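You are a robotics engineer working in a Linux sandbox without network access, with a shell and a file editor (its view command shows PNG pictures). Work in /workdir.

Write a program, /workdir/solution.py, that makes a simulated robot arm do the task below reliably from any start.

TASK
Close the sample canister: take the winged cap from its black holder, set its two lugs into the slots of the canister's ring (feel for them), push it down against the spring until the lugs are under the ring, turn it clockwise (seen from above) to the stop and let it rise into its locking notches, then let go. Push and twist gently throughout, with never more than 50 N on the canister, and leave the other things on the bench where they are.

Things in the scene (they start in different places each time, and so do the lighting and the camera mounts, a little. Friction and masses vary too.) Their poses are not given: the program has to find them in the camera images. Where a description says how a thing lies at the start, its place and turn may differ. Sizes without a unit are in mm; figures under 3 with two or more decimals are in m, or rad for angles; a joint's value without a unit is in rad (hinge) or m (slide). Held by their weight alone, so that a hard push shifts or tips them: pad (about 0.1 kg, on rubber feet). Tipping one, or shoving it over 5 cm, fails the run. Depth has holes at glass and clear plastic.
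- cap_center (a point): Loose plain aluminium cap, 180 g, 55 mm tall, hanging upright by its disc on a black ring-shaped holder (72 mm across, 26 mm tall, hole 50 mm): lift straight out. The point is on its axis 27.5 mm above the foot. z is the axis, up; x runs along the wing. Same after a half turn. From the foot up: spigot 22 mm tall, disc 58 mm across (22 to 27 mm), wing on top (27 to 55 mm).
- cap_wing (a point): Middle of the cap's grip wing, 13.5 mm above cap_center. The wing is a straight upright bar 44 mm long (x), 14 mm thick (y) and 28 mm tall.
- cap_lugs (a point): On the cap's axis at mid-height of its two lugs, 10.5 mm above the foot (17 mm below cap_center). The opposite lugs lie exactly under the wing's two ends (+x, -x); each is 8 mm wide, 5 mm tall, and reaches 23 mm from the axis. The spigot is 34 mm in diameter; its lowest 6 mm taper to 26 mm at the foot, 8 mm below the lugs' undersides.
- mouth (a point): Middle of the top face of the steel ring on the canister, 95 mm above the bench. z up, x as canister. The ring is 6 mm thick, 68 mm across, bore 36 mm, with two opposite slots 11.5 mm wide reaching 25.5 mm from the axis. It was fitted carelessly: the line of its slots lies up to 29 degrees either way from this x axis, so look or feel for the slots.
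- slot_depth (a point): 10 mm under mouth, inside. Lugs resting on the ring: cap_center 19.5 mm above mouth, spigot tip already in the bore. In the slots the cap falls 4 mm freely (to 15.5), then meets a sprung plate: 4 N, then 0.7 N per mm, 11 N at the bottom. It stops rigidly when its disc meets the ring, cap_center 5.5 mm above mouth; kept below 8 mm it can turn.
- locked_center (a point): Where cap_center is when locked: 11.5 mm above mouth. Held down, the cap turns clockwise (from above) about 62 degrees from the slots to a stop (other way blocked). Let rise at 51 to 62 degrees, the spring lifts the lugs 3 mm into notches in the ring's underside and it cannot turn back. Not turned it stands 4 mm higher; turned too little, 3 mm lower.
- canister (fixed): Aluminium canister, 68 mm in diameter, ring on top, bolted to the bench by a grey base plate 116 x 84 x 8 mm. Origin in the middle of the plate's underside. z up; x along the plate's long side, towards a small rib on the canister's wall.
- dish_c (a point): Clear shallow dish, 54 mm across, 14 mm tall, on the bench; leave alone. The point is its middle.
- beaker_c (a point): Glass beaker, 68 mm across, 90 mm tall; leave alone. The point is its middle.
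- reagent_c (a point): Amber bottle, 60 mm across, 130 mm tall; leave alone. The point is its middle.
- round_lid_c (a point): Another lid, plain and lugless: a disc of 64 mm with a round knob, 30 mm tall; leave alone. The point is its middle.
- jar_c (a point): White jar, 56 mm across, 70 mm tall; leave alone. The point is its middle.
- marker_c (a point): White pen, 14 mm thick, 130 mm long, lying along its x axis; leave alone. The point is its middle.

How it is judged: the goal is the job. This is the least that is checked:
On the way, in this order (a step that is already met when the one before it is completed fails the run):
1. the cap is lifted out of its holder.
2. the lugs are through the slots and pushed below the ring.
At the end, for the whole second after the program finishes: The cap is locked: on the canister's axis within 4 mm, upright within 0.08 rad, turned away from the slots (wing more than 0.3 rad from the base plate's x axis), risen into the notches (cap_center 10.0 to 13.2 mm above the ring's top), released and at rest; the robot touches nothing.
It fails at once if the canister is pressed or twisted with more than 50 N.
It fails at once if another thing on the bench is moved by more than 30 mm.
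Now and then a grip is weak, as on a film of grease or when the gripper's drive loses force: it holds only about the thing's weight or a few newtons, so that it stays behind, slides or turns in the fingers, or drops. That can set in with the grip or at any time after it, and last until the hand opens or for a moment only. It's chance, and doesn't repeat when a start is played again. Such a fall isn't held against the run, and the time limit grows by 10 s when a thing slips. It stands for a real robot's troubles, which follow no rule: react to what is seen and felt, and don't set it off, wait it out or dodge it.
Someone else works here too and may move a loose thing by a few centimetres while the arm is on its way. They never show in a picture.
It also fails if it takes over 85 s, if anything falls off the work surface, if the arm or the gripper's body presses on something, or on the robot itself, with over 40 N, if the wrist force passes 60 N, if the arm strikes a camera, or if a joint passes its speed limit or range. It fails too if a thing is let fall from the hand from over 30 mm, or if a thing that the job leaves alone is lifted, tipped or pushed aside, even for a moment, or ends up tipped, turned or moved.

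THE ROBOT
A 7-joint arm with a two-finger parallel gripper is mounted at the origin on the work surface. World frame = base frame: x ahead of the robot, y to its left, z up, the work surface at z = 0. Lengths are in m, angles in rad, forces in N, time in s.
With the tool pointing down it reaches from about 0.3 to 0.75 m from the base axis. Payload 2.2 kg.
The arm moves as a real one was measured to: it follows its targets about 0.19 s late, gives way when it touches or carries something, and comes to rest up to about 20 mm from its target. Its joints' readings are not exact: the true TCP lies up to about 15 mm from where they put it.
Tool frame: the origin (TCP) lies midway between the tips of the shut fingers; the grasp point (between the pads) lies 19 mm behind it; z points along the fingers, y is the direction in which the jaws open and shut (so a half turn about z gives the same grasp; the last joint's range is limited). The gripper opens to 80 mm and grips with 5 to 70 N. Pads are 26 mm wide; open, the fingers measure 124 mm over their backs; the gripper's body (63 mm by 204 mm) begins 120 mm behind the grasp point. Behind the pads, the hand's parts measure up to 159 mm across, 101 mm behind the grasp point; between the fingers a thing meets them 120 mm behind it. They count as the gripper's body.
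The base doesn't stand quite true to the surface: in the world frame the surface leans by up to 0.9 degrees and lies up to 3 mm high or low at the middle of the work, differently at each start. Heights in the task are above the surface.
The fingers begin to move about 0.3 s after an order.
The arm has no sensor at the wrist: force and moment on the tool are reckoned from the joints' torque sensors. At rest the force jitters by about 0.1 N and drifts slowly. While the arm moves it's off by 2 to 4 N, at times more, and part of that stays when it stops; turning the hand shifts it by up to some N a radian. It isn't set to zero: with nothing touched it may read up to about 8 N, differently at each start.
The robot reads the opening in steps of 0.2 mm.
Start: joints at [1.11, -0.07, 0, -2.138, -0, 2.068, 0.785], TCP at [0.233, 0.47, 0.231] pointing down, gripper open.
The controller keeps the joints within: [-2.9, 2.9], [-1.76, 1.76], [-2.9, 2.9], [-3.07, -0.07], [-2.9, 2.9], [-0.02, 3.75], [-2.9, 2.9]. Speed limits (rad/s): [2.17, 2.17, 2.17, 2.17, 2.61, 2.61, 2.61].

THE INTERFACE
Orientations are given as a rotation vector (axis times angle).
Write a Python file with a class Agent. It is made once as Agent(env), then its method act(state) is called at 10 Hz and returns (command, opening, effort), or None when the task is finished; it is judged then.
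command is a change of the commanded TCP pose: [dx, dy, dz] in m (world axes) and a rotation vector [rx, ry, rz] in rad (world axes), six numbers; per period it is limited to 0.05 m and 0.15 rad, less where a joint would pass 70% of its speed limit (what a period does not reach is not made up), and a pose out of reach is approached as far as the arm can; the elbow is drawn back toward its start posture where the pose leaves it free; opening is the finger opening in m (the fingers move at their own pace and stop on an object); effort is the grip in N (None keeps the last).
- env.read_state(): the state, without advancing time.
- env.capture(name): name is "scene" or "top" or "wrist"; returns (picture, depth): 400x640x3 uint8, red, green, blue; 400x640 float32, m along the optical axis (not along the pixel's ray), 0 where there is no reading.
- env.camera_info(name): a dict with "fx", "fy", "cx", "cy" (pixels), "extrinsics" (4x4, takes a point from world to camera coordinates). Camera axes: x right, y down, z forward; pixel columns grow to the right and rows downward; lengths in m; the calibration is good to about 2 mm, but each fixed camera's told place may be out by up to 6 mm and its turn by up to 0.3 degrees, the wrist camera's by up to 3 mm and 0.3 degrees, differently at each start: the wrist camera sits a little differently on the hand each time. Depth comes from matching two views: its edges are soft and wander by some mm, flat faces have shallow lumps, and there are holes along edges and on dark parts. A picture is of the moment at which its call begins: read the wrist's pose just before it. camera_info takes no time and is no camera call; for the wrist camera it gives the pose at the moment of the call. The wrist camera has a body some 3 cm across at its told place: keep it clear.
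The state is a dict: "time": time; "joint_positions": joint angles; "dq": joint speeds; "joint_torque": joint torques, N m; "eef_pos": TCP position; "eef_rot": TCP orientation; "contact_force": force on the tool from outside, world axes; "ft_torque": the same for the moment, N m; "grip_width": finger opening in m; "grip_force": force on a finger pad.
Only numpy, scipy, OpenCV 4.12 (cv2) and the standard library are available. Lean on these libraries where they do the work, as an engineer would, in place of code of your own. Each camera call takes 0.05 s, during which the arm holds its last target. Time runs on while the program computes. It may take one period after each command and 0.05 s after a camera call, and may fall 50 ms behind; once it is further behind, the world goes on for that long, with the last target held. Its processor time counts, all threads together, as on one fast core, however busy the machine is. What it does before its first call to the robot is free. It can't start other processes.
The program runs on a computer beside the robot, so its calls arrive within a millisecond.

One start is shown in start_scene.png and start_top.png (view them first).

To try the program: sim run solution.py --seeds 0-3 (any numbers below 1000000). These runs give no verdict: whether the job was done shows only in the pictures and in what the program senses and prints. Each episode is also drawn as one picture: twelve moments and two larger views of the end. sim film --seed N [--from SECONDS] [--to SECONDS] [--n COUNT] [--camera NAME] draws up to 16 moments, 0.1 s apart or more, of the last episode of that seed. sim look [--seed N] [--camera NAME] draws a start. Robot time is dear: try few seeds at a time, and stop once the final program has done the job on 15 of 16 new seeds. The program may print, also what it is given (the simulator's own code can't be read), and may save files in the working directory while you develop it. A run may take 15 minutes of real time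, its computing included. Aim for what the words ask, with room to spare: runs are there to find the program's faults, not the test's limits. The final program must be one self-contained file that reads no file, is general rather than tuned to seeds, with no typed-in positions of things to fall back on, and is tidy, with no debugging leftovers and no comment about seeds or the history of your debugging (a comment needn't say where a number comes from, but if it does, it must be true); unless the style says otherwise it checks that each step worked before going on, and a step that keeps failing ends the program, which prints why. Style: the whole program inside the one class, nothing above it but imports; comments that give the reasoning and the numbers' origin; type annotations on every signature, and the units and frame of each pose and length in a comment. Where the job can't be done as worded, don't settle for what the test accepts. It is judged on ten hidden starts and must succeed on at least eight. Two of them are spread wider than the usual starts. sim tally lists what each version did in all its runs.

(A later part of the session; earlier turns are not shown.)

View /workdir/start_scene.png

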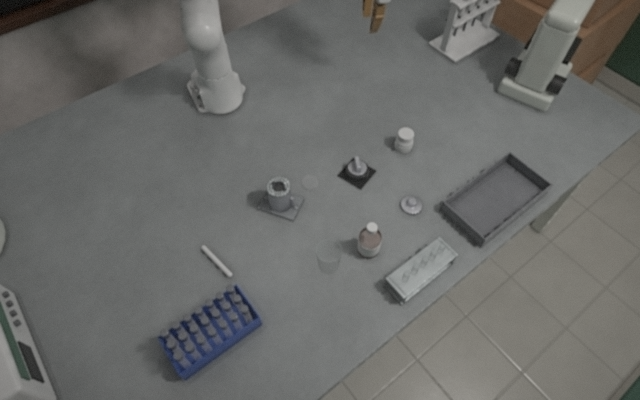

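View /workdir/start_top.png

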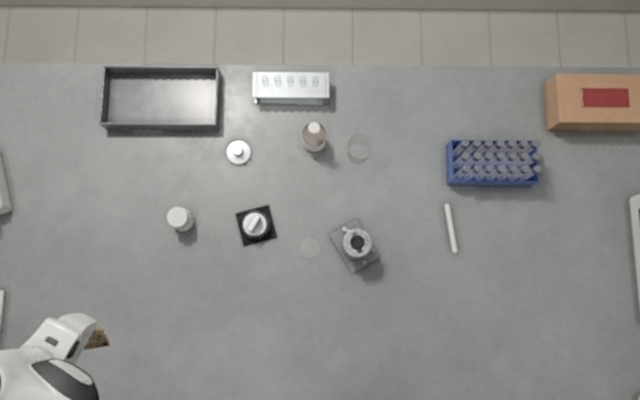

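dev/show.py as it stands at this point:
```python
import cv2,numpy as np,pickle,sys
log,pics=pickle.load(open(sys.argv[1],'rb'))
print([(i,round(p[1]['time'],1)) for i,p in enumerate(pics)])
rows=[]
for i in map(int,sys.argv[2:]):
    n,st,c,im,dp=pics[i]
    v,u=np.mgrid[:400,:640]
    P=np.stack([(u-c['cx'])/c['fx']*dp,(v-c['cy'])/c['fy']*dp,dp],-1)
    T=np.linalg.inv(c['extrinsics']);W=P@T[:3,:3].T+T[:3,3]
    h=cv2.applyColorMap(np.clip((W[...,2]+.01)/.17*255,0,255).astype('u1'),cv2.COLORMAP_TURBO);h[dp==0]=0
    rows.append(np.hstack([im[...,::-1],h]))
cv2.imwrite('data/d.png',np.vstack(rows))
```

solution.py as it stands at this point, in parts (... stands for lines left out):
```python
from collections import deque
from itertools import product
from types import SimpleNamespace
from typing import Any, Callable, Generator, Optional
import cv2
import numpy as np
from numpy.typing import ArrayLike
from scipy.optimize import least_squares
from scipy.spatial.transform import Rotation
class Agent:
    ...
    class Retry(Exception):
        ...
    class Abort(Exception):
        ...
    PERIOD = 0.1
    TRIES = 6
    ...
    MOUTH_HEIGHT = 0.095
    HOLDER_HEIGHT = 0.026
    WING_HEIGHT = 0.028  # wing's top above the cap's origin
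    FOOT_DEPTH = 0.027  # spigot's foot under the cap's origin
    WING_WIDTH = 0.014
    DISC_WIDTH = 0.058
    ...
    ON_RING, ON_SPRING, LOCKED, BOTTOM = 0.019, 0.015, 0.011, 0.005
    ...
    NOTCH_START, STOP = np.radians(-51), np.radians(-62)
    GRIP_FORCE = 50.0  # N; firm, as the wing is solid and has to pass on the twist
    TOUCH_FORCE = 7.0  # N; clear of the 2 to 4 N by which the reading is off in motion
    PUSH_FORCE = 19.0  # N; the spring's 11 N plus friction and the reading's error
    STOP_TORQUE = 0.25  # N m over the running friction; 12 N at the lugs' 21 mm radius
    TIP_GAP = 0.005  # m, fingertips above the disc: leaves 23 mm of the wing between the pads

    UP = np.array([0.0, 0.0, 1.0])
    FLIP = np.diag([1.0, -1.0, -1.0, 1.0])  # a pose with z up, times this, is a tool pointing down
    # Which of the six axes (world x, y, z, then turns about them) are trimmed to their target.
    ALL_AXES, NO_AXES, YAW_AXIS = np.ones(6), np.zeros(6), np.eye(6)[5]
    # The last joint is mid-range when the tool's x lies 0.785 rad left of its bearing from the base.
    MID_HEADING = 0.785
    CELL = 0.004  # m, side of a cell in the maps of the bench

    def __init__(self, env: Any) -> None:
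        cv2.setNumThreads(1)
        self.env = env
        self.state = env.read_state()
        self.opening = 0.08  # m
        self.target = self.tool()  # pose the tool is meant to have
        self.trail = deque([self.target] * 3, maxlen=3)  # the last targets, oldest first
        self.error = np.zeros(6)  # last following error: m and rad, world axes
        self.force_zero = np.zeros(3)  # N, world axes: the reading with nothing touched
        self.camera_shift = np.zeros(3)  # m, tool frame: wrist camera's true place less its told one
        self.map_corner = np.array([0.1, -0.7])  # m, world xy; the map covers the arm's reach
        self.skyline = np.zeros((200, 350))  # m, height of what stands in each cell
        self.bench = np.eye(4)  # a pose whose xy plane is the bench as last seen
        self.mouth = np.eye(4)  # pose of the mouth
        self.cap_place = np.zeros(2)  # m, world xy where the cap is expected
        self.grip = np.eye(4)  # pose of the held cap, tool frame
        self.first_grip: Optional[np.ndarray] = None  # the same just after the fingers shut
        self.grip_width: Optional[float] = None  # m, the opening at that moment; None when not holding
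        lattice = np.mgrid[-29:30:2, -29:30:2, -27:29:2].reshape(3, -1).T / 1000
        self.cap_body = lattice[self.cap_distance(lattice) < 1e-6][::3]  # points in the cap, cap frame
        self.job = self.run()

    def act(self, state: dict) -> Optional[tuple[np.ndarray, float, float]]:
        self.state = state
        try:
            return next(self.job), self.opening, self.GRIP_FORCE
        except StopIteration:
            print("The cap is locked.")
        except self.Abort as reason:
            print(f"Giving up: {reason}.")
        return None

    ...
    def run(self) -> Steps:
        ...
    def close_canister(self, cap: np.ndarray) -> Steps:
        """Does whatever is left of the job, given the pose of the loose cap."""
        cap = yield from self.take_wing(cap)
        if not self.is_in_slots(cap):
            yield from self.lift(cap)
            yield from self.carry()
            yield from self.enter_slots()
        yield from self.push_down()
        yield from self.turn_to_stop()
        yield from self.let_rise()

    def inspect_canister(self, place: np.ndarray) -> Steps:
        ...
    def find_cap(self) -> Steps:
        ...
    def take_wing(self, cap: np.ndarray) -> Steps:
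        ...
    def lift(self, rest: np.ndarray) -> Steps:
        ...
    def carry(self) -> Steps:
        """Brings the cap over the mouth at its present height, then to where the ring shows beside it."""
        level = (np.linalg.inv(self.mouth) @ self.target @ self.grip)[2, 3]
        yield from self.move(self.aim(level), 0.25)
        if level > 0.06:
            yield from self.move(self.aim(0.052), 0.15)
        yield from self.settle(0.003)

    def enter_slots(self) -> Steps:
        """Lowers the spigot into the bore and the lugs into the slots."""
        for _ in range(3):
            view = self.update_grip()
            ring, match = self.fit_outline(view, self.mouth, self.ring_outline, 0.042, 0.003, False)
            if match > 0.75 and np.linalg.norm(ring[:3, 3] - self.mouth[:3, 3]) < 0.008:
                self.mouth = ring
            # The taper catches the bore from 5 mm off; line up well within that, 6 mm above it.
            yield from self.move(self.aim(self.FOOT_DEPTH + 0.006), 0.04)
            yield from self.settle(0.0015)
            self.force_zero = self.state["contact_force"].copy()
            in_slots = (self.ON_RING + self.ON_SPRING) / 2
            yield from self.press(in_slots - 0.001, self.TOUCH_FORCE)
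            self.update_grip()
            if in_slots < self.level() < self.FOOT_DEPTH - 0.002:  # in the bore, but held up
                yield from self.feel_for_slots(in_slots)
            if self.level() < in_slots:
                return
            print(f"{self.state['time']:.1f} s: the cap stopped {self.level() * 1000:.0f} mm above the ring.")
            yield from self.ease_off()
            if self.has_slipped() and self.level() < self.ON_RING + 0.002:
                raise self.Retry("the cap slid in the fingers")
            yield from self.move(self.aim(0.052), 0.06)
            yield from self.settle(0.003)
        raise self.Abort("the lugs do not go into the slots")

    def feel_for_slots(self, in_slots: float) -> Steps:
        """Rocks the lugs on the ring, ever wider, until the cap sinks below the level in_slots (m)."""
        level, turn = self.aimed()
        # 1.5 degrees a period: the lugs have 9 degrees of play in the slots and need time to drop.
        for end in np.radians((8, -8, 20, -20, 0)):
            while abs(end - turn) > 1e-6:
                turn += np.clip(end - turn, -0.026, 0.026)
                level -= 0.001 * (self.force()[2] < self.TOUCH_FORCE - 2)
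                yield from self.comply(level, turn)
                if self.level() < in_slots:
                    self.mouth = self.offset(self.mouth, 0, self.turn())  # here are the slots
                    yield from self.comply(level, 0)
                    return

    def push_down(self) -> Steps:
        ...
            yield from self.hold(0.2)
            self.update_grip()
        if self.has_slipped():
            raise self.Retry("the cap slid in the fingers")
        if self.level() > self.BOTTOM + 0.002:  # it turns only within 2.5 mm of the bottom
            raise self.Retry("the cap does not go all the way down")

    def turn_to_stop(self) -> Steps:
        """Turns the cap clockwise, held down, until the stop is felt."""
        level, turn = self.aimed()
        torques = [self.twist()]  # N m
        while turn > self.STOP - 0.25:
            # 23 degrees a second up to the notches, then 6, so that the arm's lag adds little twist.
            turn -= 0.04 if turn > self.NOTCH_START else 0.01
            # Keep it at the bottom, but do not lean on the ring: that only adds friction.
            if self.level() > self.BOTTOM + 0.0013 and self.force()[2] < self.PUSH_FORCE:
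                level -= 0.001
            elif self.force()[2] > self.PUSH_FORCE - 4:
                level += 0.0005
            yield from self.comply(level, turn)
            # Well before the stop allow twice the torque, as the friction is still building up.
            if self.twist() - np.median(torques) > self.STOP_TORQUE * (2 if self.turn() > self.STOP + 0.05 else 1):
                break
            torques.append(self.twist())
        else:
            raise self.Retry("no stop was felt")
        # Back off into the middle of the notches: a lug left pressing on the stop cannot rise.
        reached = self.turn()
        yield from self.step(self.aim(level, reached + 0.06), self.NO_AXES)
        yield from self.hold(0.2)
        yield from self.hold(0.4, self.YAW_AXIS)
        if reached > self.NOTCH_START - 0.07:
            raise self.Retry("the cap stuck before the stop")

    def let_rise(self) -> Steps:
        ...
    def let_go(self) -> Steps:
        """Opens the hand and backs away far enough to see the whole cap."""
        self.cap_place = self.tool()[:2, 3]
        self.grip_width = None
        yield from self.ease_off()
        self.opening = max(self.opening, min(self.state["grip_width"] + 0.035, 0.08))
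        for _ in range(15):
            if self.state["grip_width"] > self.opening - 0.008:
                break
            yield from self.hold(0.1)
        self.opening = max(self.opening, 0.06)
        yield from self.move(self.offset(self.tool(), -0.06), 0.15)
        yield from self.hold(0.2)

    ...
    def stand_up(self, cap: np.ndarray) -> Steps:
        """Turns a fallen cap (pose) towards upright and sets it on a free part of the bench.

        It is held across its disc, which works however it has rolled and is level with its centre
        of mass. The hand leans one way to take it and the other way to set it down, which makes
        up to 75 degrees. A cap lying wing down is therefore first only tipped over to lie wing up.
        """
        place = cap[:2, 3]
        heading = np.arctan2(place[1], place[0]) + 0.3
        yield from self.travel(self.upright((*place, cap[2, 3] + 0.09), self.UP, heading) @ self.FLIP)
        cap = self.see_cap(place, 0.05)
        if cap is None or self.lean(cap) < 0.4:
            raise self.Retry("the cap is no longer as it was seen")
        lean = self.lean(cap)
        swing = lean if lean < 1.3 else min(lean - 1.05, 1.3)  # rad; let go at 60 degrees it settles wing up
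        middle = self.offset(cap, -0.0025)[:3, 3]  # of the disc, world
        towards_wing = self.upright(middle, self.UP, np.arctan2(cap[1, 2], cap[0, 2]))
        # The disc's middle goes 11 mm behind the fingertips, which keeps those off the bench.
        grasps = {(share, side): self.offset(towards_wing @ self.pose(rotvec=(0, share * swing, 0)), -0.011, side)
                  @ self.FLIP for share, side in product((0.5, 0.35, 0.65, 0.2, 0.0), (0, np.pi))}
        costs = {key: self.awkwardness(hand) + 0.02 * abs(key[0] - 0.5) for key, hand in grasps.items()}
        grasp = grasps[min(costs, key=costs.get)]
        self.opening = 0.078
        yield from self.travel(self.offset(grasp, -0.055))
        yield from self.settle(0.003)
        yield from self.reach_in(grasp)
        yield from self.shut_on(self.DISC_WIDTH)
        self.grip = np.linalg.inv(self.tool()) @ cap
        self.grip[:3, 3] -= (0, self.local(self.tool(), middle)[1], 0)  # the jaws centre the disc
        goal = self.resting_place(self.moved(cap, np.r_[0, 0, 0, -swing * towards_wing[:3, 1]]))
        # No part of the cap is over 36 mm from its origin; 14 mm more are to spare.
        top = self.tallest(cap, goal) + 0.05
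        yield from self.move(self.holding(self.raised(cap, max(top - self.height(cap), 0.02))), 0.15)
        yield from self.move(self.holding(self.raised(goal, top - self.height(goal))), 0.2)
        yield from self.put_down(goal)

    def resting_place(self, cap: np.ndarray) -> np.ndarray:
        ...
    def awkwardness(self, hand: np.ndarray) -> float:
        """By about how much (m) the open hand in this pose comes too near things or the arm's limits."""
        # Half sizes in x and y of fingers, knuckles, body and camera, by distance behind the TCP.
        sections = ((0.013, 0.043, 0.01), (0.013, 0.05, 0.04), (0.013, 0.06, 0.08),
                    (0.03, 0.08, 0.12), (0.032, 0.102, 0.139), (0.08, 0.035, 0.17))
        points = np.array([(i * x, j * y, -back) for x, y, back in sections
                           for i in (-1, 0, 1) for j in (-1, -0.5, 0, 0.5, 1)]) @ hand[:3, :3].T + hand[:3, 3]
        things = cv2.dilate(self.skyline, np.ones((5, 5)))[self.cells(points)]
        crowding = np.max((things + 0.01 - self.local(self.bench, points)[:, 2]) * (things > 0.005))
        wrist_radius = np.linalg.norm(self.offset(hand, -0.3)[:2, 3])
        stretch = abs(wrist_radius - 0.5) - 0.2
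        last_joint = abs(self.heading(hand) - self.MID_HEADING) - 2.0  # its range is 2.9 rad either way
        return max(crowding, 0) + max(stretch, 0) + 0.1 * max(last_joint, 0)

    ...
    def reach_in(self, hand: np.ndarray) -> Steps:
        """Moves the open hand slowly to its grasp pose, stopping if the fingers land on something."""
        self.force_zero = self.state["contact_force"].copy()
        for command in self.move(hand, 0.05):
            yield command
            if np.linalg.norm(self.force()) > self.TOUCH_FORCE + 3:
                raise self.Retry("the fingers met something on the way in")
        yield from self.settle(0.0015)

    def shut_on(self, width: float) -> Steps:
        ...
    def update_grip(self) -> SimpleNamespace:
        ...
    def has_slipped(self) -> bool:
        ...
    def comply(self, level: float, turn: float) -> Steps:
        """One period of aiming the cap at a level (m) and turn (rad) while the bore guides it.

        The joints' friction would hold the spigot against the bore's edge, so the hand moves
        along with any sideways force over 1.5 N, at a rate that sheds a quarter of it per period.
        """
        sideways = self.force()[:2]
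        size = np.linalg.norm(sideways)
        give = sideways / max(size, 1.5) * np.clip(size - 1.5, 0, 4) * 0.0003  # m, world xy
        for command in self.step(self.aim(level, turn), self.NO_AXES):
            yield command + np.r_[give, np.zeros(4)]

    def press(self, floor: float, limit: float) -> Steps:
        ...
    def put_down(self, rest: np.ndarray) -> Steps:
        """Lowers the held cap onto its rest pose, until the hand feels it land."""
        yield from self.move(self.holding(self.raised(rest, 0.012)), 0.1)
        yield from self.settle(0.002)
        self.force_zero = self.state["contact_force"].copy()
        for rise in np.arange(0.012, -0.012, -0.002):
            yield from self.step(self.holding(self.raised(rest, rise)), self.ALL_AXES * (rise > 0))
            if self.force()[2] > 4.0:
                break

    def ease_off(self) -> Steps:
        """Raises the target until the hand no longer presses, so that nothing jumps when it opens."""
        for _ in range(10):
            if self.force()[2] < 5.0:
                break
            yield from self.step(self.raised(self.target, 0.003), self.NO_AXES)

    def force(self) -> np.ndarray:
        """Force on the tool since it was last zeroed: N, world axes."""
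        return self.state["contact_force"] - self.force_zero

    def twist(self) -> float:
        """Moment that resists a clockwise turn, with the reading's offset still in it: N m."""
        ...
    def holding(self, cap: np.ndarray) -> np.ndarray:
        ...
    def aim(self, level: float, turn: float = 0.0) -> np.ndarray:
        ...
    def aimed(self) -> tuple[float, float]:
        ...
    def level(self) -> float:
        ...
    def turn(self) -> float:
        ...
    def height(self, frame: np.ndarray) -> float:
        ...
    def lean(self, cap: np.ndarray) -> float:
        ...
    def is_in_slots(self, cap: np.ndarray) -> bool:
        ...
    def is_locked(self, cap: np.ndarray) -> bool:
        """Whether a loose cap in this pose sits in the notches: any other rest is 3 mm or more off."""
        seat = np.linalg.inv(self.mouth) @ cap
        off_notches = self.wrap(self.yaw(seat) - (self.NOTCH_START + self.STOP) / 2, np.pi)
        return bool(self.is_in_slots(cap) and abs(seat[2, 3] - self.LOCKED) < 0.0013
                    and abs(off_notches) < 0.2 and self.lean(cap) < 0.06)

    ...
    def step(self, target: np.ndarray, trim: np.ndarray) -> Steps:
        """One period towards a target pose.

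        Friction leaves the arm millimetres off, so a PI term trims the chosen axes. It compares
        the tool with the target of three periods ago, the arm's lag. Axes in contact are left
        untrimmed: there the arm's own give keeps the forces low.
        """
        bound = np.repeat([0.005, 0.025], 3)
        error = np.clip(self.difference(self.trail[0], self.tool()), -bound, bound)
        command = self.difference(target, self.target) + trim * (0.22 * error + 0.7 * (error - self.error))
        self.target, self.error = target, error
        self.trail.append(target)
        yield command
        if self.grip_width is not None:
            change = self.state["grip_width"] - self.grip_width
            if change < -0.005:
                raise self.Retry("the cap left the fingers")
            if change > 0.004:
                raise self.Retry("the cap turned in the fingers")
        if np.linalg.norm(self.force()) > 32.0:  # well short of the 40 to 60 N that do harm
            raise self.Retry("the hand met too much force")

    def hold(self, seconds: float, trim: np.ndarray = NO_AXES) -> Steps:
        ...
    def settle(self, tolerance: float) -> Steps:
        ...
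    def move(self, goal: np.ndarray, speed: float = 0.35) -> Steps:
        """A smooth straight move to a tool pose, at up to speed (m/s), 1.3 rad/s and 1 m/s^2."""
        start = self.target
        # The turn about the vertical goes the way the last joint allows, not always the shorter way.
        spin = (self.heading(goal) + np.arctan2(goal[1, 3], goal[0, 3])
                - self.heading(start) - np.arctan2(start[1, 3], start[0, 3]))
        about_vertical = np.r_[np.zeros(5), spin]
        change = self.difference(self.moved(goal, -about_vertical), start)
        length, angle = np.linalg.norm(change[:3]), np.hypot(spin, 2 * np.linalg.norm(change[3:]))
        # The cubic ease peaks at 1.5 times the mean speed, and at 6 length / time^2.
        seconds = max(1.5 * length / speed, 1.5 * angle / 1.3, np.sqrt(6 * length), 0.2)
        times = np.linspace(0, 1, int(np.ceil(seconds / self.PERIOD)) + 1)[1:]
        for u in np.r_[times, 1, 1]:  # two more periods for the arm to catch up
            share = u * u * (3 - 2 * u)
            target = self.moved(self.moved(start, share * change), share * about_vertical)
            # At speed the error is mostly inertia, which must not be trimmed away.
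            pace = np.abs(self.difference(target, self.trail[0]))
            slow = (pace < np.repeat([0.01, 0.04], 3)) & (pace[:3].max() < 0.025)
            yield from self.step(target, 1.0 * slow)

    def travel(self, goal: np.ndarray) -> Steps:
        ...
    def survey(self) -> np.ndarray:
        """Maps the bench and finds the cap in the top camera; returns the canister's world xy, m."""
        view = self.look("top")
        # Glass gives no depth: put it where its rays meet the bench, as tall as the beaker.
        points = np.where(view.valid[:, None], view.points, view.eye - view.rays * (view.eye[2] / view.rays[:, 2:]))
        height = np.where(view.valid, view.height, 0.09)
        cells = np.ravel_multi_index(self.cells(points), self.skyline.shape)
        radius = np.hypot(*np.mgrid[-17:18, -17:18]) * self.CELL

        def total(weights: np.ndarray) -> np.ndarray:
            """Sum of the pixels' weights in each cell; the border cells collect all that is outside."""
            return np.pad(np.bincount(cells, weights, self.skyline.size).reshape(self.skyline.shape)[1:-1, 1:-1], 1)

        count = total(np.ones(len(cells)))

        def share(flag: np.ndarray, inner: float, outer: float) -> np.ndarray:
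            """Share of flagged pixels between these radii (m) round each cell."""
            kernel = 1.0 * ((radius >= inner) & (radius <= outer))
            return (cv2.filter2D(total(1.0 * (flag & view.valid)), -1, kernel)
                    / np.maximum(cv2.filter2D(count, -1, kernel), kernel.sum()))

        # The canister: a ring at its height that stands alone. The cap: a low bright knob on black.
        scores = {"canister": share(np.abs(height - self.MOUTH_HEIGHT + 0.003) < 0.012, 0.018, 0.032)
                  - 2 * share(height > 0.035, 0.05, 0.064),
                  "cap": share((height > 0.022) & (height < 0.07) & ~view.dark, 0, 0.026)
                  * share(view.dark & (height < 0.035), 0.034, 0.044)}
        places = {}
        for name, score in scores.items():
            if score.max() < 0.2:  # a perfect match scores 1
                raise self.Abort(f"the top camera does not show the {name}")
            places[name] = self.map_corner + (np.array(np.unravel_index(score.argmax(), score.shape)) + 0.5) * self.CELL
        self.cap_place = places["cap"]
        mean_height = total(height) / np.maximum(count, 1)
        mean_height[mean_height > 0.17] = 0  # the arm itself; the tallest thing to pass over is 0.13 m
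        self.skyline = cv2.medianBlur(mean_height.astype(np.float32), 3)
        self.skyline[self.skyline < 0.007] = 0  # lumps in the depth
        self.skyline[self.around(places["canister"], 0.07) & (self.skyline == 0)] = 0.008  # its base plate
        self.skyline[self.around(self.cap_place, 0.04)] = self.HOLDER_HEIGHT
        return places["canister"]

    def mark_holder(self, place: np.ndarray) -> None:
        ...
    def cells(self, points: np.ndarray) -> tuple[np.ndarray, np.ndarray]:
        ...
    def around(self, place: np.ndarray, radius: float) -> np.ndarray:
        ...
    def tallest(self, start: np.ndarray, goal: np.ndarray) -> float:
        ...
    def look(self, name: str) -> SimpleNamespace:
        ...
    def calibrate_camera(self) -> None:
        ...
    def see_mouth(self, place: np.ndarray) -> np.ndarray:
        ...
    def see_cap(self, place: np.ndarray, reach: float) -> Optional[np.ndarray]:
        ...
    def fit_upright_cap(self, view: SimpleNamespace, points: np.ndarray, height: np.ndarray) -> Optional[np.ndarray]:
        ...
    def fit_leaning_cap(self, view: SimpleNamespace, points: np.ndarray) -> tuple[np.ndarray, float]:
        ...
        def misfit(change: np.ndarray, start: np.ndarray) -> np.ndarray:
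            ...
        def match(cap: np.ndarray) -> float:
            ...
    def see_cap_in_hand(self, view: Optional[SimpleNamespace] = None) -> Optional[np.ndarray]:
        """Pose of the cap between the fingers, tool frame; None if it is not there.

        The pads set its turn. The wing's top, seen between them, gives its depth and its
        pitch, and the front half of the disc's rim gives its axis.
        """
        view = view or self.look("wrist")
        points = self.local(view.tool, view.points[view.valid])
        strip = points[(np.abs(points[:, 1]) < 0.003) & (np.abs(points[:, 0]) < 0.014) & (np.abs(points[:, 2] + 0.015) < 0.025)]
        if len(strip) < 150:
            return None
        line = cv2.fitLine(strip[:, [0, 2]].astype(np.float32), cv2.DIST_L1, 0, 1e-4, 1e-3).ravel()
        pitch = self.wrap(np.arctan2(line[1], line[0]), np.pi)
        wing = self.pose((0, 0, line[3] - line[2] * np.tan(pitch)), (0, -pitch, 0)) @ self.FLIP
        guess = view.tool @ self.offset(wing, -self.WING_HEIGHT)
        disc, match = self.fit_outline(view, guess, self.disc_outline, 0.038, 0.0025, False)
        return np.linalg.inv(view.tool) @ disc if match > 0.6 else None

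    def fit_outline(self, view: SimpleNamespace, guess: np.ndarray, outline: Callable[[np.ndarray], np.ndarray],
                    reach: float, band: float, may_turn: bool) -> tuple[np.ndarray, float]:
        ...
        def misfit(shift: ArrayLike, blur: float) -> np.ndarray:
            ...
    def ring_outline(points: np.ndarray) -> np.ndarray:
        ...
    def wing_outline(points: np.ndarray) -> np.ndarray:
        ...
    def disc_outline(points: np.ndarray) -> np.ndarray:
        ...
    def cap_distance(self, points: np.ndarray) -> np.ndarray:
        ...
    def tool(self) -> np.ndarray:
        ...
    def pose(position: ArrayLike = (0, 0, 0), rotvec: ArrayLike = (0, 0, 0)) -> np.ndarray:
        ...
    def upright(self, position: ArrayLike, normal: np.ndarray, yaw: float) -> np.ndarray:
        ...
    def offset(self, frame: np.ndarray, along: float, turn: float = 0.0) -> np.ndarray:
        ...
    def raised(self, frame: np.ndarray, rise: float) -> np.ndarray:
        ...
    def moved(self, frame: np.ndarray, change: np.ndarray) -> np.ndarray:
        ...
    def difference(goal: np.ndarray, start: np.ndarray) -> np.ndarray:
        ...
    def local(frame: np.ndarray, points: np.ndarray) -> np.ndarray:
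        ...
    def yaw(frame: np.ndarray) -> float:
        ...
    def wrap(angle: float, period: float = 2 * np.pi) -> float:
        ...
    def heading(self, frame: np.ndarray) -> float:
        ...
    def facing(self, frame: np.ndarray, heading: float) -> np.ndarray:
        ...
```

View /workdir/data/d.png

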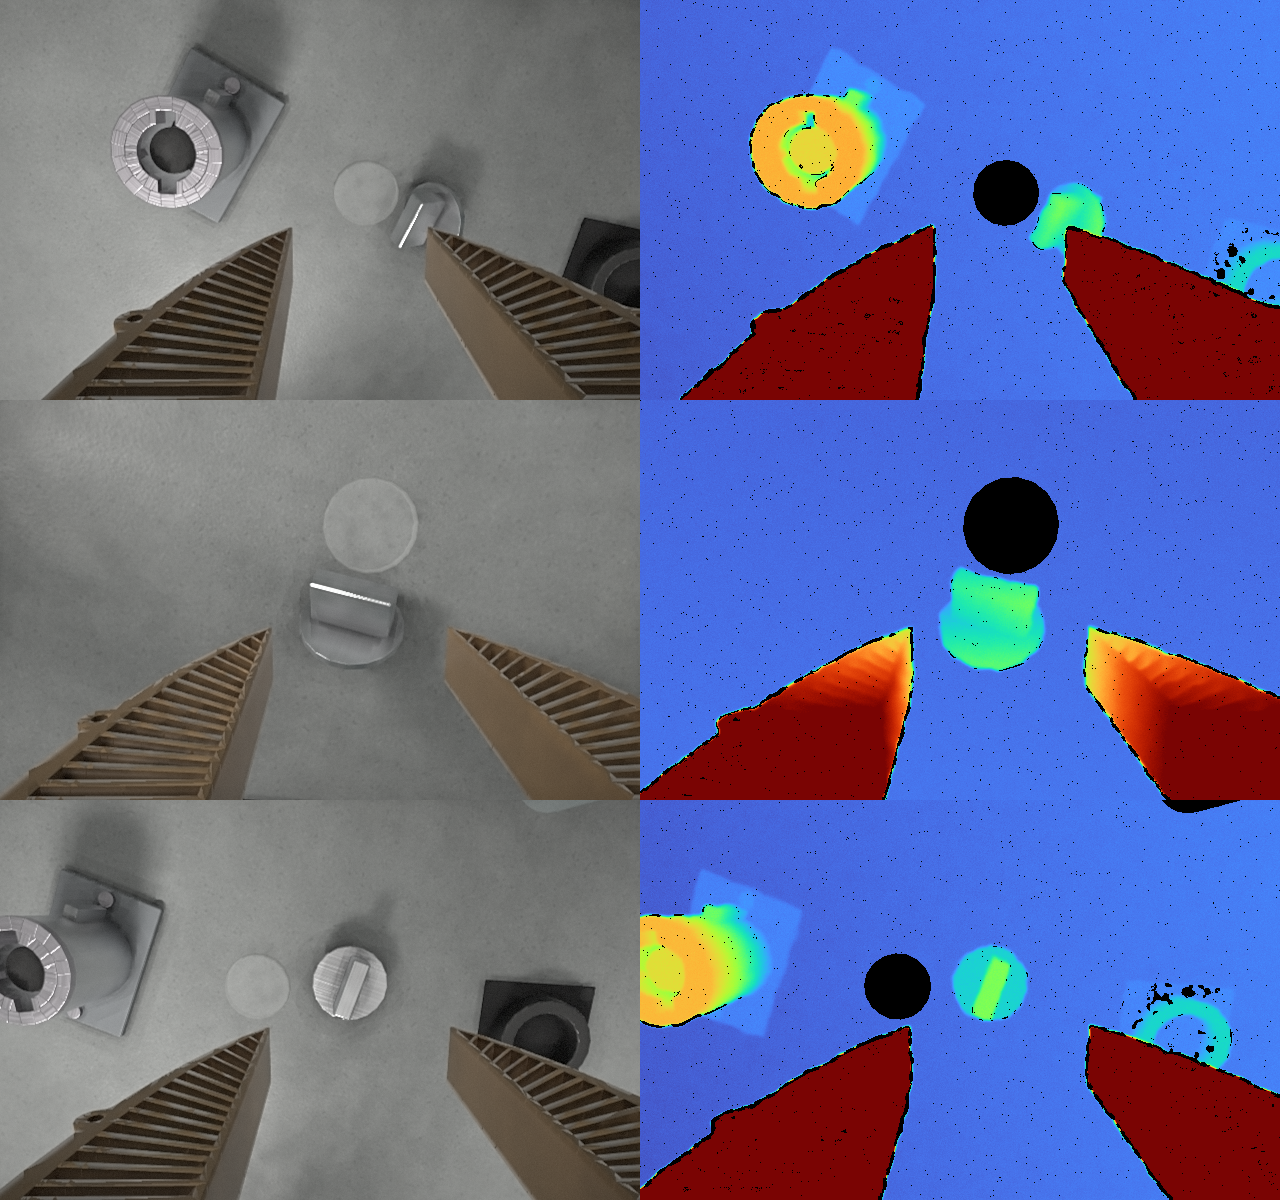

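```bash
cd /workdir; python3 - <<'E'
s=open('/workdir/solution.py').read()
def rep(a,b,n=1):
    global s
    assert s.count(a)==n,(a,s.count(a))
    s=s.replace(a,b)
def between(a,b,new):
    global s
    i=s.index(a); j=s.index(b,i); s=s[:i]+new+s[j:]
between("            # The taper catches the bore","            in_slots = (self.ON",'''            # One unbroken descent, because each new start shifts the arm sideways by some mm.
            # The force is zeroed again on the move, just above the ring, to take out the friction.
            self.zero_force()
            yield from self.press(self.FOOT_DEPTH + 0.007, self.TOUCH_FORCE)
            if self.force()[2] < self.TOUCH_FORCE:
                self.zero_force()
''')
s=s.replace('self.force_zero = self.state["contact_force"].copy()','self.zero_force()')
rep('self.force_zero = np.zeros(3)  # N','self.force_zero = np.array(self.state["contact_force"])  # N')
rep('''    def force(self) ->''','''    def zero_force(self) -> None:
        self.force_zero = np.array(self.state["contact_force"])

    def check_force(self) -> None:
        if np.linalg.norm(self.force()) > 32.0:  # N; well short of the 40 to 60 N that do harm
            raise self.Retry("the hand met too much force")

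    def force(self) ->''')
between('''        if np.linalg.norm(self.force()) > 32.0:  # well''','''
    def hold(''','')
rep('''            yield from self.step(target, 1.0 * slow)
''','''            yield from self.step(target, 1.0 * slow)
            self.check_force()
''')
rep('''        for command in self.step(self.aim(level, turn), self.NO_AXES):
            yield command + np.r_[give, np.zeros(4)]
''','''        for command in self.step(self.aim(level, turn), 0.4 * self.TILT_AXES):
            yield command + np.r_[give, np.zeros(4)]
        self.check_force()
''')
rep('''sheds a quarter of it per period.
''','''sheds a quarter of it per period.
        Pushing bends the wrist by a degree or two; a gentle trim keeps the hand upright.
''')
rep("    ALL_AXES, NO_AXES, YAW_AXIS = np.ones(6), np.zeros(6), np.eye(6)[5]\n",
    "    ALL_AXES, NO_AXES = np.ones(6), np.zeros(6)\n    TILT_AXES, YAW_AXIS = np.array([0, 0, 0, 1, 1, 0]), np.array([0, 0, 0, 0, 0, 1])\n")
rep("except self.Abort as reason:","except (self.Abort, self.Retry) as reason:")
rep('''                    self.mouth = self.offset(self.mouth, 0, self.turn())  # here are the slots
''','''                    if abs(self.turn()) > 0.09:  # more than the play: they were not where they were seen
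                        self.mouth = self.offset(self.mouth, 0, self.turn())
''')
rep("self.level() > self.BOTTOM + 0.0013 and","self.level() > self.BOTTOM + 0.0016 and")
rep("abs(seat[2, 3] - self.LOCKED) < 0.0013","abs(seat[2, 3] - self.LOCKED) < 0.0015")
rep("abs(off_notches) < 0.2 ","abs(off_notches) < 0.28 ")
rep('''        pitch = self.wrap(np.arctan2(line[1], line[0]), np.pi)
''','''        pitch = self.wrap(np.arctan2(line[1], line[0]), np.pi)
        if abs(pitch) < 0.05:  # lumps in the depth and the give of the pads account for this much
            pitch = 0.0
''')
rep("np.arange(0.012, -0.012, -0.002)","np.arange(0.012, -0.025, -0.002)")
rep("np.hypot(spin, 2 * np.linalg.norm(change[3:]))","abs(spin) + 1.5 * np.linalg.norm(change[3:])")
between("        self.opening = max(self.opening, min(","        yield from self.move(self.offset(self.tool(), -0.06)",'''        if self.opening == 0:
            self.opening = min(self.state["grip_width"] + 0.048, 0.075)
        for _ in range(15):
            if self.state["grip_width"] > self.opening - 0.012:
                break
            yield from self.hold(0.1)
        else:
            raise self.Abort("the fingers do not open")
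''')
between("        # The disc's middle goes 11","        yield from self.travel(self.offset(grasp",'''        # Beyond 0.85 rad of lean, at either end, the wrist would come down among the things on the bench.
        tilts = [share * swing for share in (0.5, 0.35, 0.65, 0.2, 0.0) if max(share, 1 - share) * swing < 0.85]
        grasps, costs = [], []
        for tilt, side in product(tilts, (0, np.pi)):
            # The disc's middle goes 11 mm behind the fingertips, which keeps those off the bench.
            grasps.append(self.offset(towards_wing @ self.pose(rotvec=(0, tilt, 0)), -0.011, side) @ self.FLIP)
            costs.append(self.awkwardness(grasps[-1]) + 0.02 * abs(tilt - swing / 2))
        grasp = grasps[int(np.argmin(costs))]
        self.opening = 0.073
''')
rep("fingers, knuckles, body and camera, by","fingers, knuckles, body, camera and wrist, by")
rep("(0.032, 0.102, 0.139), (0.08, 0.035, 0.17))","(0.032, 0.102, 0.139), (0.08, 0.035, 0.17), (0.08, 0.08, 0.3))")
rep('''cv2.filter2D(total(1.0 * (flag & view.valid)), -1, kernel)''','''cv2.filter2D(total(1.0 * flag), -1, kernel)''')
between("        scores = {\"canister\"","        places = {}",'''        ring = view.valid & (np.abs(height - self.MOUTH_HEIGHT + 0.003) < 0.012)  # soft edges read low
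        knob = view.valid & (height > 0.022) & (height < 0.064) & ~view.dark
        raised = view.valid & (height > 0.035)
        scores = {"canister": share(ring, 0.018, 0.032) - 2 * share(raised, 0.05, 0.064),
                  "cap": share(knob, 0, 0.026) * (0.3 + 0.7 * share(view.dark & ~raised, 0.034, 0.044))
                  - share(raised, 0.045, 0.06)}
''')
open('/workdir/solution.py','w').write(s)
E
cat > dev/off2.py <<'E'
import sys,pickle,glob
src=open('solution.py').read().replace("        places = {}\n","        places = {}; self.scores=scores\n")
exec(src)
np.set_printoptions(precision=2,suppress=True,linewidth=200)
seen=set()
for f in sorted(glob.glob('data/r_*.pkl')):
    log,pics=pickle.load(open(f,'rb')); p=pics[1]
    key=p[2]['extrinsics'].tobytes()
    if key in seen: continue
    seen.add(key)
    class E:
        def read_state(s): return p[1]
        def camera_info(s,n): return p[2]
        def capture(s,n): return p[3:]
    a=Agent(E()); c=a.survey(); o=[]
    for n,pl in (('canister',c),('cap',a.cap_place)):
        s=a.scores[n]; o+=[n,pl,round(s.max(),2),round(s[~a.around(pl,.06)].max(),2)]
    print(*o, 'tallest',round(a.tallest(a.pose((*c,0)),a.pose((*a.cap_place,0))),3))
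cv2.imwrite('data/d.png',cv2.resize(cv2.applyColorMap(np.clip(a.skyline/.14*255,0,255).astype('u1'),cv2.COLORMAP_TURBO),None,fx=3,fy=3,interpolation=0)[::-1,::-1])
E
python3 dev/off2.py
cat > dev/f_mix.py <<'E'

_A2=Agent
class Agent(_A2):
    # slot estimate off by 13 degrees, then fingers opened for a moment in mid turn
    done=False
    def inspect_canister(s,p):
        yield from super().inspect_canister(p)
        s.mouth=s.offset(s.mouth,0,np.radians(13)*np.sign(s.mouth[1,3]))
    def act(s,st):
        r=super().act(st)
        if r is not None and s.phase=='turn_to_stop' and not s.done and s.turn()<-0.2:
            if st['grip_width']>0.0165: s.done=True
            else: return r[0],0.02,r[2]
        return r
E
cat > dev/f_top.py <<'E'

_A2=Agent
class Agent(_A2):
    # drop just before reaching the canister
    done=False
    def act(s,st):
        r=super().act(st)
        if r is not None and s.phase in('carry','enter_slots') and not s.done and np.linalg.norm(s.target[:2,3]-s.mouth[:2,3])<0.06:
            if st['grip_width']>0.0155: s.done=True
            else: return r[0],0.018,r[2]
        return r
E
python3 dev/mk.py dev/f_mix.py; sim run dev/run.py --seeds 9-10;python3 dev/mk.py dev/f_top.py; sim run dev/run.py --seeds 11-12
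```

View /workdir/data/d.png

```text
canister [ 0.53 -0.09] 0.72 0.04 cap [0.43 0.28] 0.97 0.13 tallest 0.093
canister [0.57 0.23] 0.81 0.01 cap [ 0.55 -0.25] 0.95 0.13 tallest 0.095
canister [ 0.43 -0.14] 0.77 0.02 cap [0.59 0.08] 0.95 0.17 tallest 0.092
canister [0.49 0.17] 0.7 0.03 cap [ 0.59 -0.07] 0.97 0.13 tallest 0.094
canister [ 0.4  -0.24] 0.86 0.01 cap [0.44 0.22] 0.92 0.14 tallest 0.092
canister [0.52 0.18] 0.8 0.03 cap [ 0.53 -0.19] 0.95 0.13 tallest 0.092
canister [ 0.55 -0.22] 0.79 0.05 cap [0.48 0.11] 0.98 0.18 tallest 0.092
canister [0.5  0.29] 0.78 0.04 cap [ 0.52 -0.3 ] 0.92 0.14 tallest 0.091
seed 9: ran (38.78 s, 0.12 s of it while the program computed)
  peaks (forces smoothed over 0.04 s; joint_speed as a share of its limit): {'wrist_N': 13.85, 'joint_speed': 0.45}
  printed:
    0.0 shift [ 0.6 -0.9  0. ]
    4.0 inspect_canister [467.7 -34.  102.3] 37.59 [88, 90, 90, 91]
    5.6  see_cap #6 [646.4  79.1  38.5] h 31.30 lean 0.00 turn -85.85 [87, 95]
    8.1  see_cap #7 [644.6  81.9  37.9] h 31.38 lean 0.00 turn -86.51 [94, 96]
    10.7 take_wing lv -64.07 turn 93.36 grip [ 1.4 -0.2  5.2] -0.0 F [-0.5  0.   0.2] Tz -0.22..0.30 [96, 95]
    12.8 lift lv 47.70 turn 93.40 grip [ 1.4 -0.2  5.2] -0.0 F [-1.3 -0.3 -2.5] Tz -0.21..-0.10 [93, 94]
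    15.3 carry lv 52.18 turn 1.18 grip [ 1.4 -0.2  5.2] -0.0 F [ 0.4 -1.6 -2.6] Tz -0.25..0.26 []
    20.7 feel_for_slots lv 13.58 turn 1.45 grip [ 1.4 -0.2  5.1] 0.0 F [1.9 1.  4.5] Tz 0.04..0.39 [94, 84, 95]
    20.7 enter_slots lv 13.58 turn 1.45 grip [ 1.4 -0.2  5.1] 0.0 F [1.9 1.  4.5] Tz 0.04..0.39 []
    22.0 push_down lv 4.78 turn 0.48 grip [ 1.4 -0.2  5.2] 0.0 F [-3.2  2.6 14.2] Tz 0.08..0.19 [95, 96]
    23.3 s: the cap turned in the fingers; looking again.
    25.2  see_cap #16 [467.4 -34.3 110.8] h 103.05 lean 0.00 turn -19.15 [92, 95]
    26.0  see_cap #17 [467.5 -34.5 110.8] h 103.06 lean 0.00 turn -18.69 [93, 95]
    28.8 take_wing lv 8.03 turn -18.73 grip [-0.6 -0.2  6.7] 0.0 F [-2.1  2.5  2.4] Tz 0.15..0.40 [97, 95]
    29.9 push_down lv 4.86 turn -18.69 grip [-0.6 -0.2  6.8] 0.0 F [-3.7  1.1 12.1] Tz 0.21..0.31 [94, 96]
    34.4 turn_to_stop lv 4.87 turn -57.21 grip [-0.6 -0.2  6.8] 0.0 F [-1.8  0.2  9.5] Tz 0.26..0.90 []
    35.6 let_rise lv 10.68 turn -57.22 grip [-0.6 -0.2  6.8] 0.0 F [ 0.9 -0.8 -2.6] Tz 0.31..0.49 []
    37.4  see_cap #22 [467.5 -35.3 113.9] h 105.97 lean 0.00 turn -57.72 [94, 92]
    The cap is locked.
    /workdir/data/r_20102066.pkl
seed 10: ran (44.12 s, 0.07 s of it while the program computed)
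  peaks (forces smoothed over 0.04 s; joint_speed as a share of its limit): {'wrist_N': 15.55, 'joint_speed': 0.42}
  printed:
    0.0 shift [2.3 2.4 0. ]
    4.0 inspect_canister [524.8 118.5 101.9] -9.69 [88, 90, 90, 91]
    6.2  see_cap #6 [ 472.5 -320.9   36.5] h 31.36 lean 0.00 turn -14.33 [93, 94]
    7.3  see_cap #7 [ 473.2 -318.6   36.6] h 31.43 lean 0.00 turn -13.13 [91, 95]
    10.6 take_wing lv -66.25 turn -12.36 grip [ 0.3 -0.1  5.3] -0.0 F [-1.5  1.5  3.4] Tz -0.67..-0.24 [97, 96]
    12.7 lift lv 45.39 turn -12.96 grip [ 0.3 -0.1  5.3] 0.0 F [ 0.7  1.2 -1.9] Tz -0.61..-0.11 [94, 90]
    16.4 carry lv 49.48 turn 0.06 grip [ 0.3 -0.1  5.3] 0.0 F [ 0.3  0.1 -3.2] Tz -0.55..-0.08 []
    24.5 feel_for_slots lv 14.72 turn -1.42 grip [ 0.3 -0.1  5.3] -0.0 F [4.5 1.8 5.3] Tz -0.55..0.28 [91, 83, 92]
    24.5 enter_slots lv 14.72 turn -1.42 grip [ 0.3 -0.1  5.3] -0.0 F [4.5 1.8 5.3] Tz -0.55..0.28 []
    25.9 push_down lv 4.87 turn -1.49 grip [ 0.3 -0.1  5.2] -0.0 F [-1.7 -0.8 15.7] Tz -0.35..-0.23 [94, 95]
    27.2 s: the cap turned in the fingers; looking again.
    29.8  see_cap #16 [524.7 117.9 110.2] h 103.27 lean 0.00 turn -25.20 [91, 93]
    30.9  see_cap #17 [524.7 118.  110.2] h 103.30 lean 0.00 turn -24.04 [94, 93]
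    33.5 take_wing lv 8.15 turn -24.03 grip [-1.5  0.1  6.4] 0.0 F [-0.9  0.8  0.6] Tz -0.83..-0.41 [96, 95]
    34.9 push_down lv 4.89 turn -24.01 grip [-1.5  0.1  6.4] 0.0 F [-3.6 -0.2 11.9] Tz -0.60..-0.42 [93, 96]
    39.4 turn_to_stop lv 4.80 turn -58.04 grip [-1.5  0.1  6.4] 0.0 F [-1.1  0.6 13.5] Tz -0.92..-0.33 []
    40.9 let_rise lv 11.04 turn -58.05 grip [-1.5  0.1  6.4] 0.0 F [ 2.9 -0.3  1. ] Tz -0.88..-0.76 []
    42.7  see_cap #22 [526.1 118.  113.2] h 106.29 lean 0.00 turn -58.42 [90, 93]
    The cap is locked.
    /workdir/data/r_20102654.pkl
seed 9 drawn, picture: /workdir/pics/film_15_9.png
seed 10 drawn, picture: /workdir/pics/film_15_10.png
2 run
seed 11: ran (38.47 s, 0.22 s of it while the program computed)
  peaks (forces smoothed over 0.04 s; joint_speed as a share of its limit): {'wrist_N': 6.23, 'joint_speed': 0.48}
  printed:
    0.0 shift [ 3.  -0.8  0. ]
    4.7 inspect_canister [420.8 145.3  93.9] 134.64 [89, 90, 92, 91]
    7.8  see_cap #6 [ 586.5 -219.    34.8] h 31.60 lean 0.00 turn 25.33 [92, 93]
    11.6  see_cap #7 [ 587.6 -215.7   34.7] h 31.58 lean 0.00 turn 23.30 [94, 96]
    14.1 take_wing lv -66.96 turn 23.38 grip [ 0.9 -0.2  4.4] 0.0 F [-0.8  0.1  0.7] Tz -0.19..0.19 [97, 95]
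    16.1 lift lv 45.53 turn 22.65 grip [ 0.9 -0.2  4.4] 0.0 F [ 0.2 -1.1 -0.9] Tz -0.20..-0.06 [95, 92]
    18.8 carry lv 50.48 turn 1.04 grip [ 0.9 -0.2  4.4] 0.0 F [0.3 0.3 2.4] Tz -0.15..0.00 []
    18.9 s: the cap left the fingers; looking again.
    23.8  see_cap #13 [84, 83]
    24.9  see_cap #14 [432.5 140.7 120.1] h 119.27 lean 45.15 turn -83.42 [63, 66, 'L98']
    28.1  see_cap #15 []
    28.1 s: the cap no longer lies as it was seen; looking again.
    31.2  see_cap #16 []
    32.4  see_cap #17 ['L63']
    33.9  see_cap #18 ['L21']
    35.6  see_cap #19 []
    37.0  see_cap #20 []
    Giving up: the cap is nowhere to be seen.
    /workdir/data/r_20143493.pkl
seed 12: ran (43.74 s, 0.29 s of it while the program computed)
  peaks (forces smoothed over 0.04 s; joint_speed as a share of its limit): {'wrist_N': 42.77, 'joint_speed': 0.72}
  printed:
    0.0 shift [-0.   0.6  0. ]
    4.7 inspect_canister [ 424.8 -159.   102.3] -35.98 [90, 90, 91, 91]
    7.2  see_cap #6 [549.1 294.5  37.9] h 31.45 lean 0.00 turn -20.56 [89, 94]
    9.9  see_cap #7 [546.9 297.6  38.3] h 31.54 lean 0.00 turn -20.96 [92, 95]
    12.6 take_wing lv -55.62 turn -21.03 grip [-0.1  0.1  4.3] 0.0 F [-0.2  0.1  0.8] Tz -0.52..0.54 [98, 95]
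    13.7 s: the cap left the fingers; looking again.
    15.5  see_cap #10 [552.8 299.9  38.5] h 31.54 lean 0.00 turn -21.70 [90, 94]
    17.2  see_cap #11 [552.  301.   38.5] h 31.55 lean 0.00 turn -21.15 [92, 95]
    19.7 take_wing lv -55.65 turn -21.57 grip [-1.3  0.1  5.3] -0.0 F [-3.9 -1.7  3.9] Tz 0.37..0.79 [97, 93]
    21.8 lift lv 56.65 turn -21.17 grip [-1.3  0.1  5.4] 0.0 F [-1.6  0.9 -2.2] Tz 0.39..0.84 [93, 92]
    25.0 s: the cap left the fingers; looking again.
    26.9  see_cap #16 []
    28.0  see_cap #17 [458.8   3.   25.7] h 22.30 lean 128.03 turn -61.70 [46, 0, 'L98', 'L54']
    30.9  see_cap #18 [459.   17.4  28.6] h 22.54 lean 127.24 turn -59.89 [48, 76, 'L97']
    40.5 s: the hand met too much force; looking again.
    Giving up: the hand met too much force.
    /workdir/data/r_20145596.pkl
seed 11 drawn, picture: /workdir/pics/film_17_11.png
seed 12 drawn, picture: /workdir/pics/film_17_12.png
2 run
```

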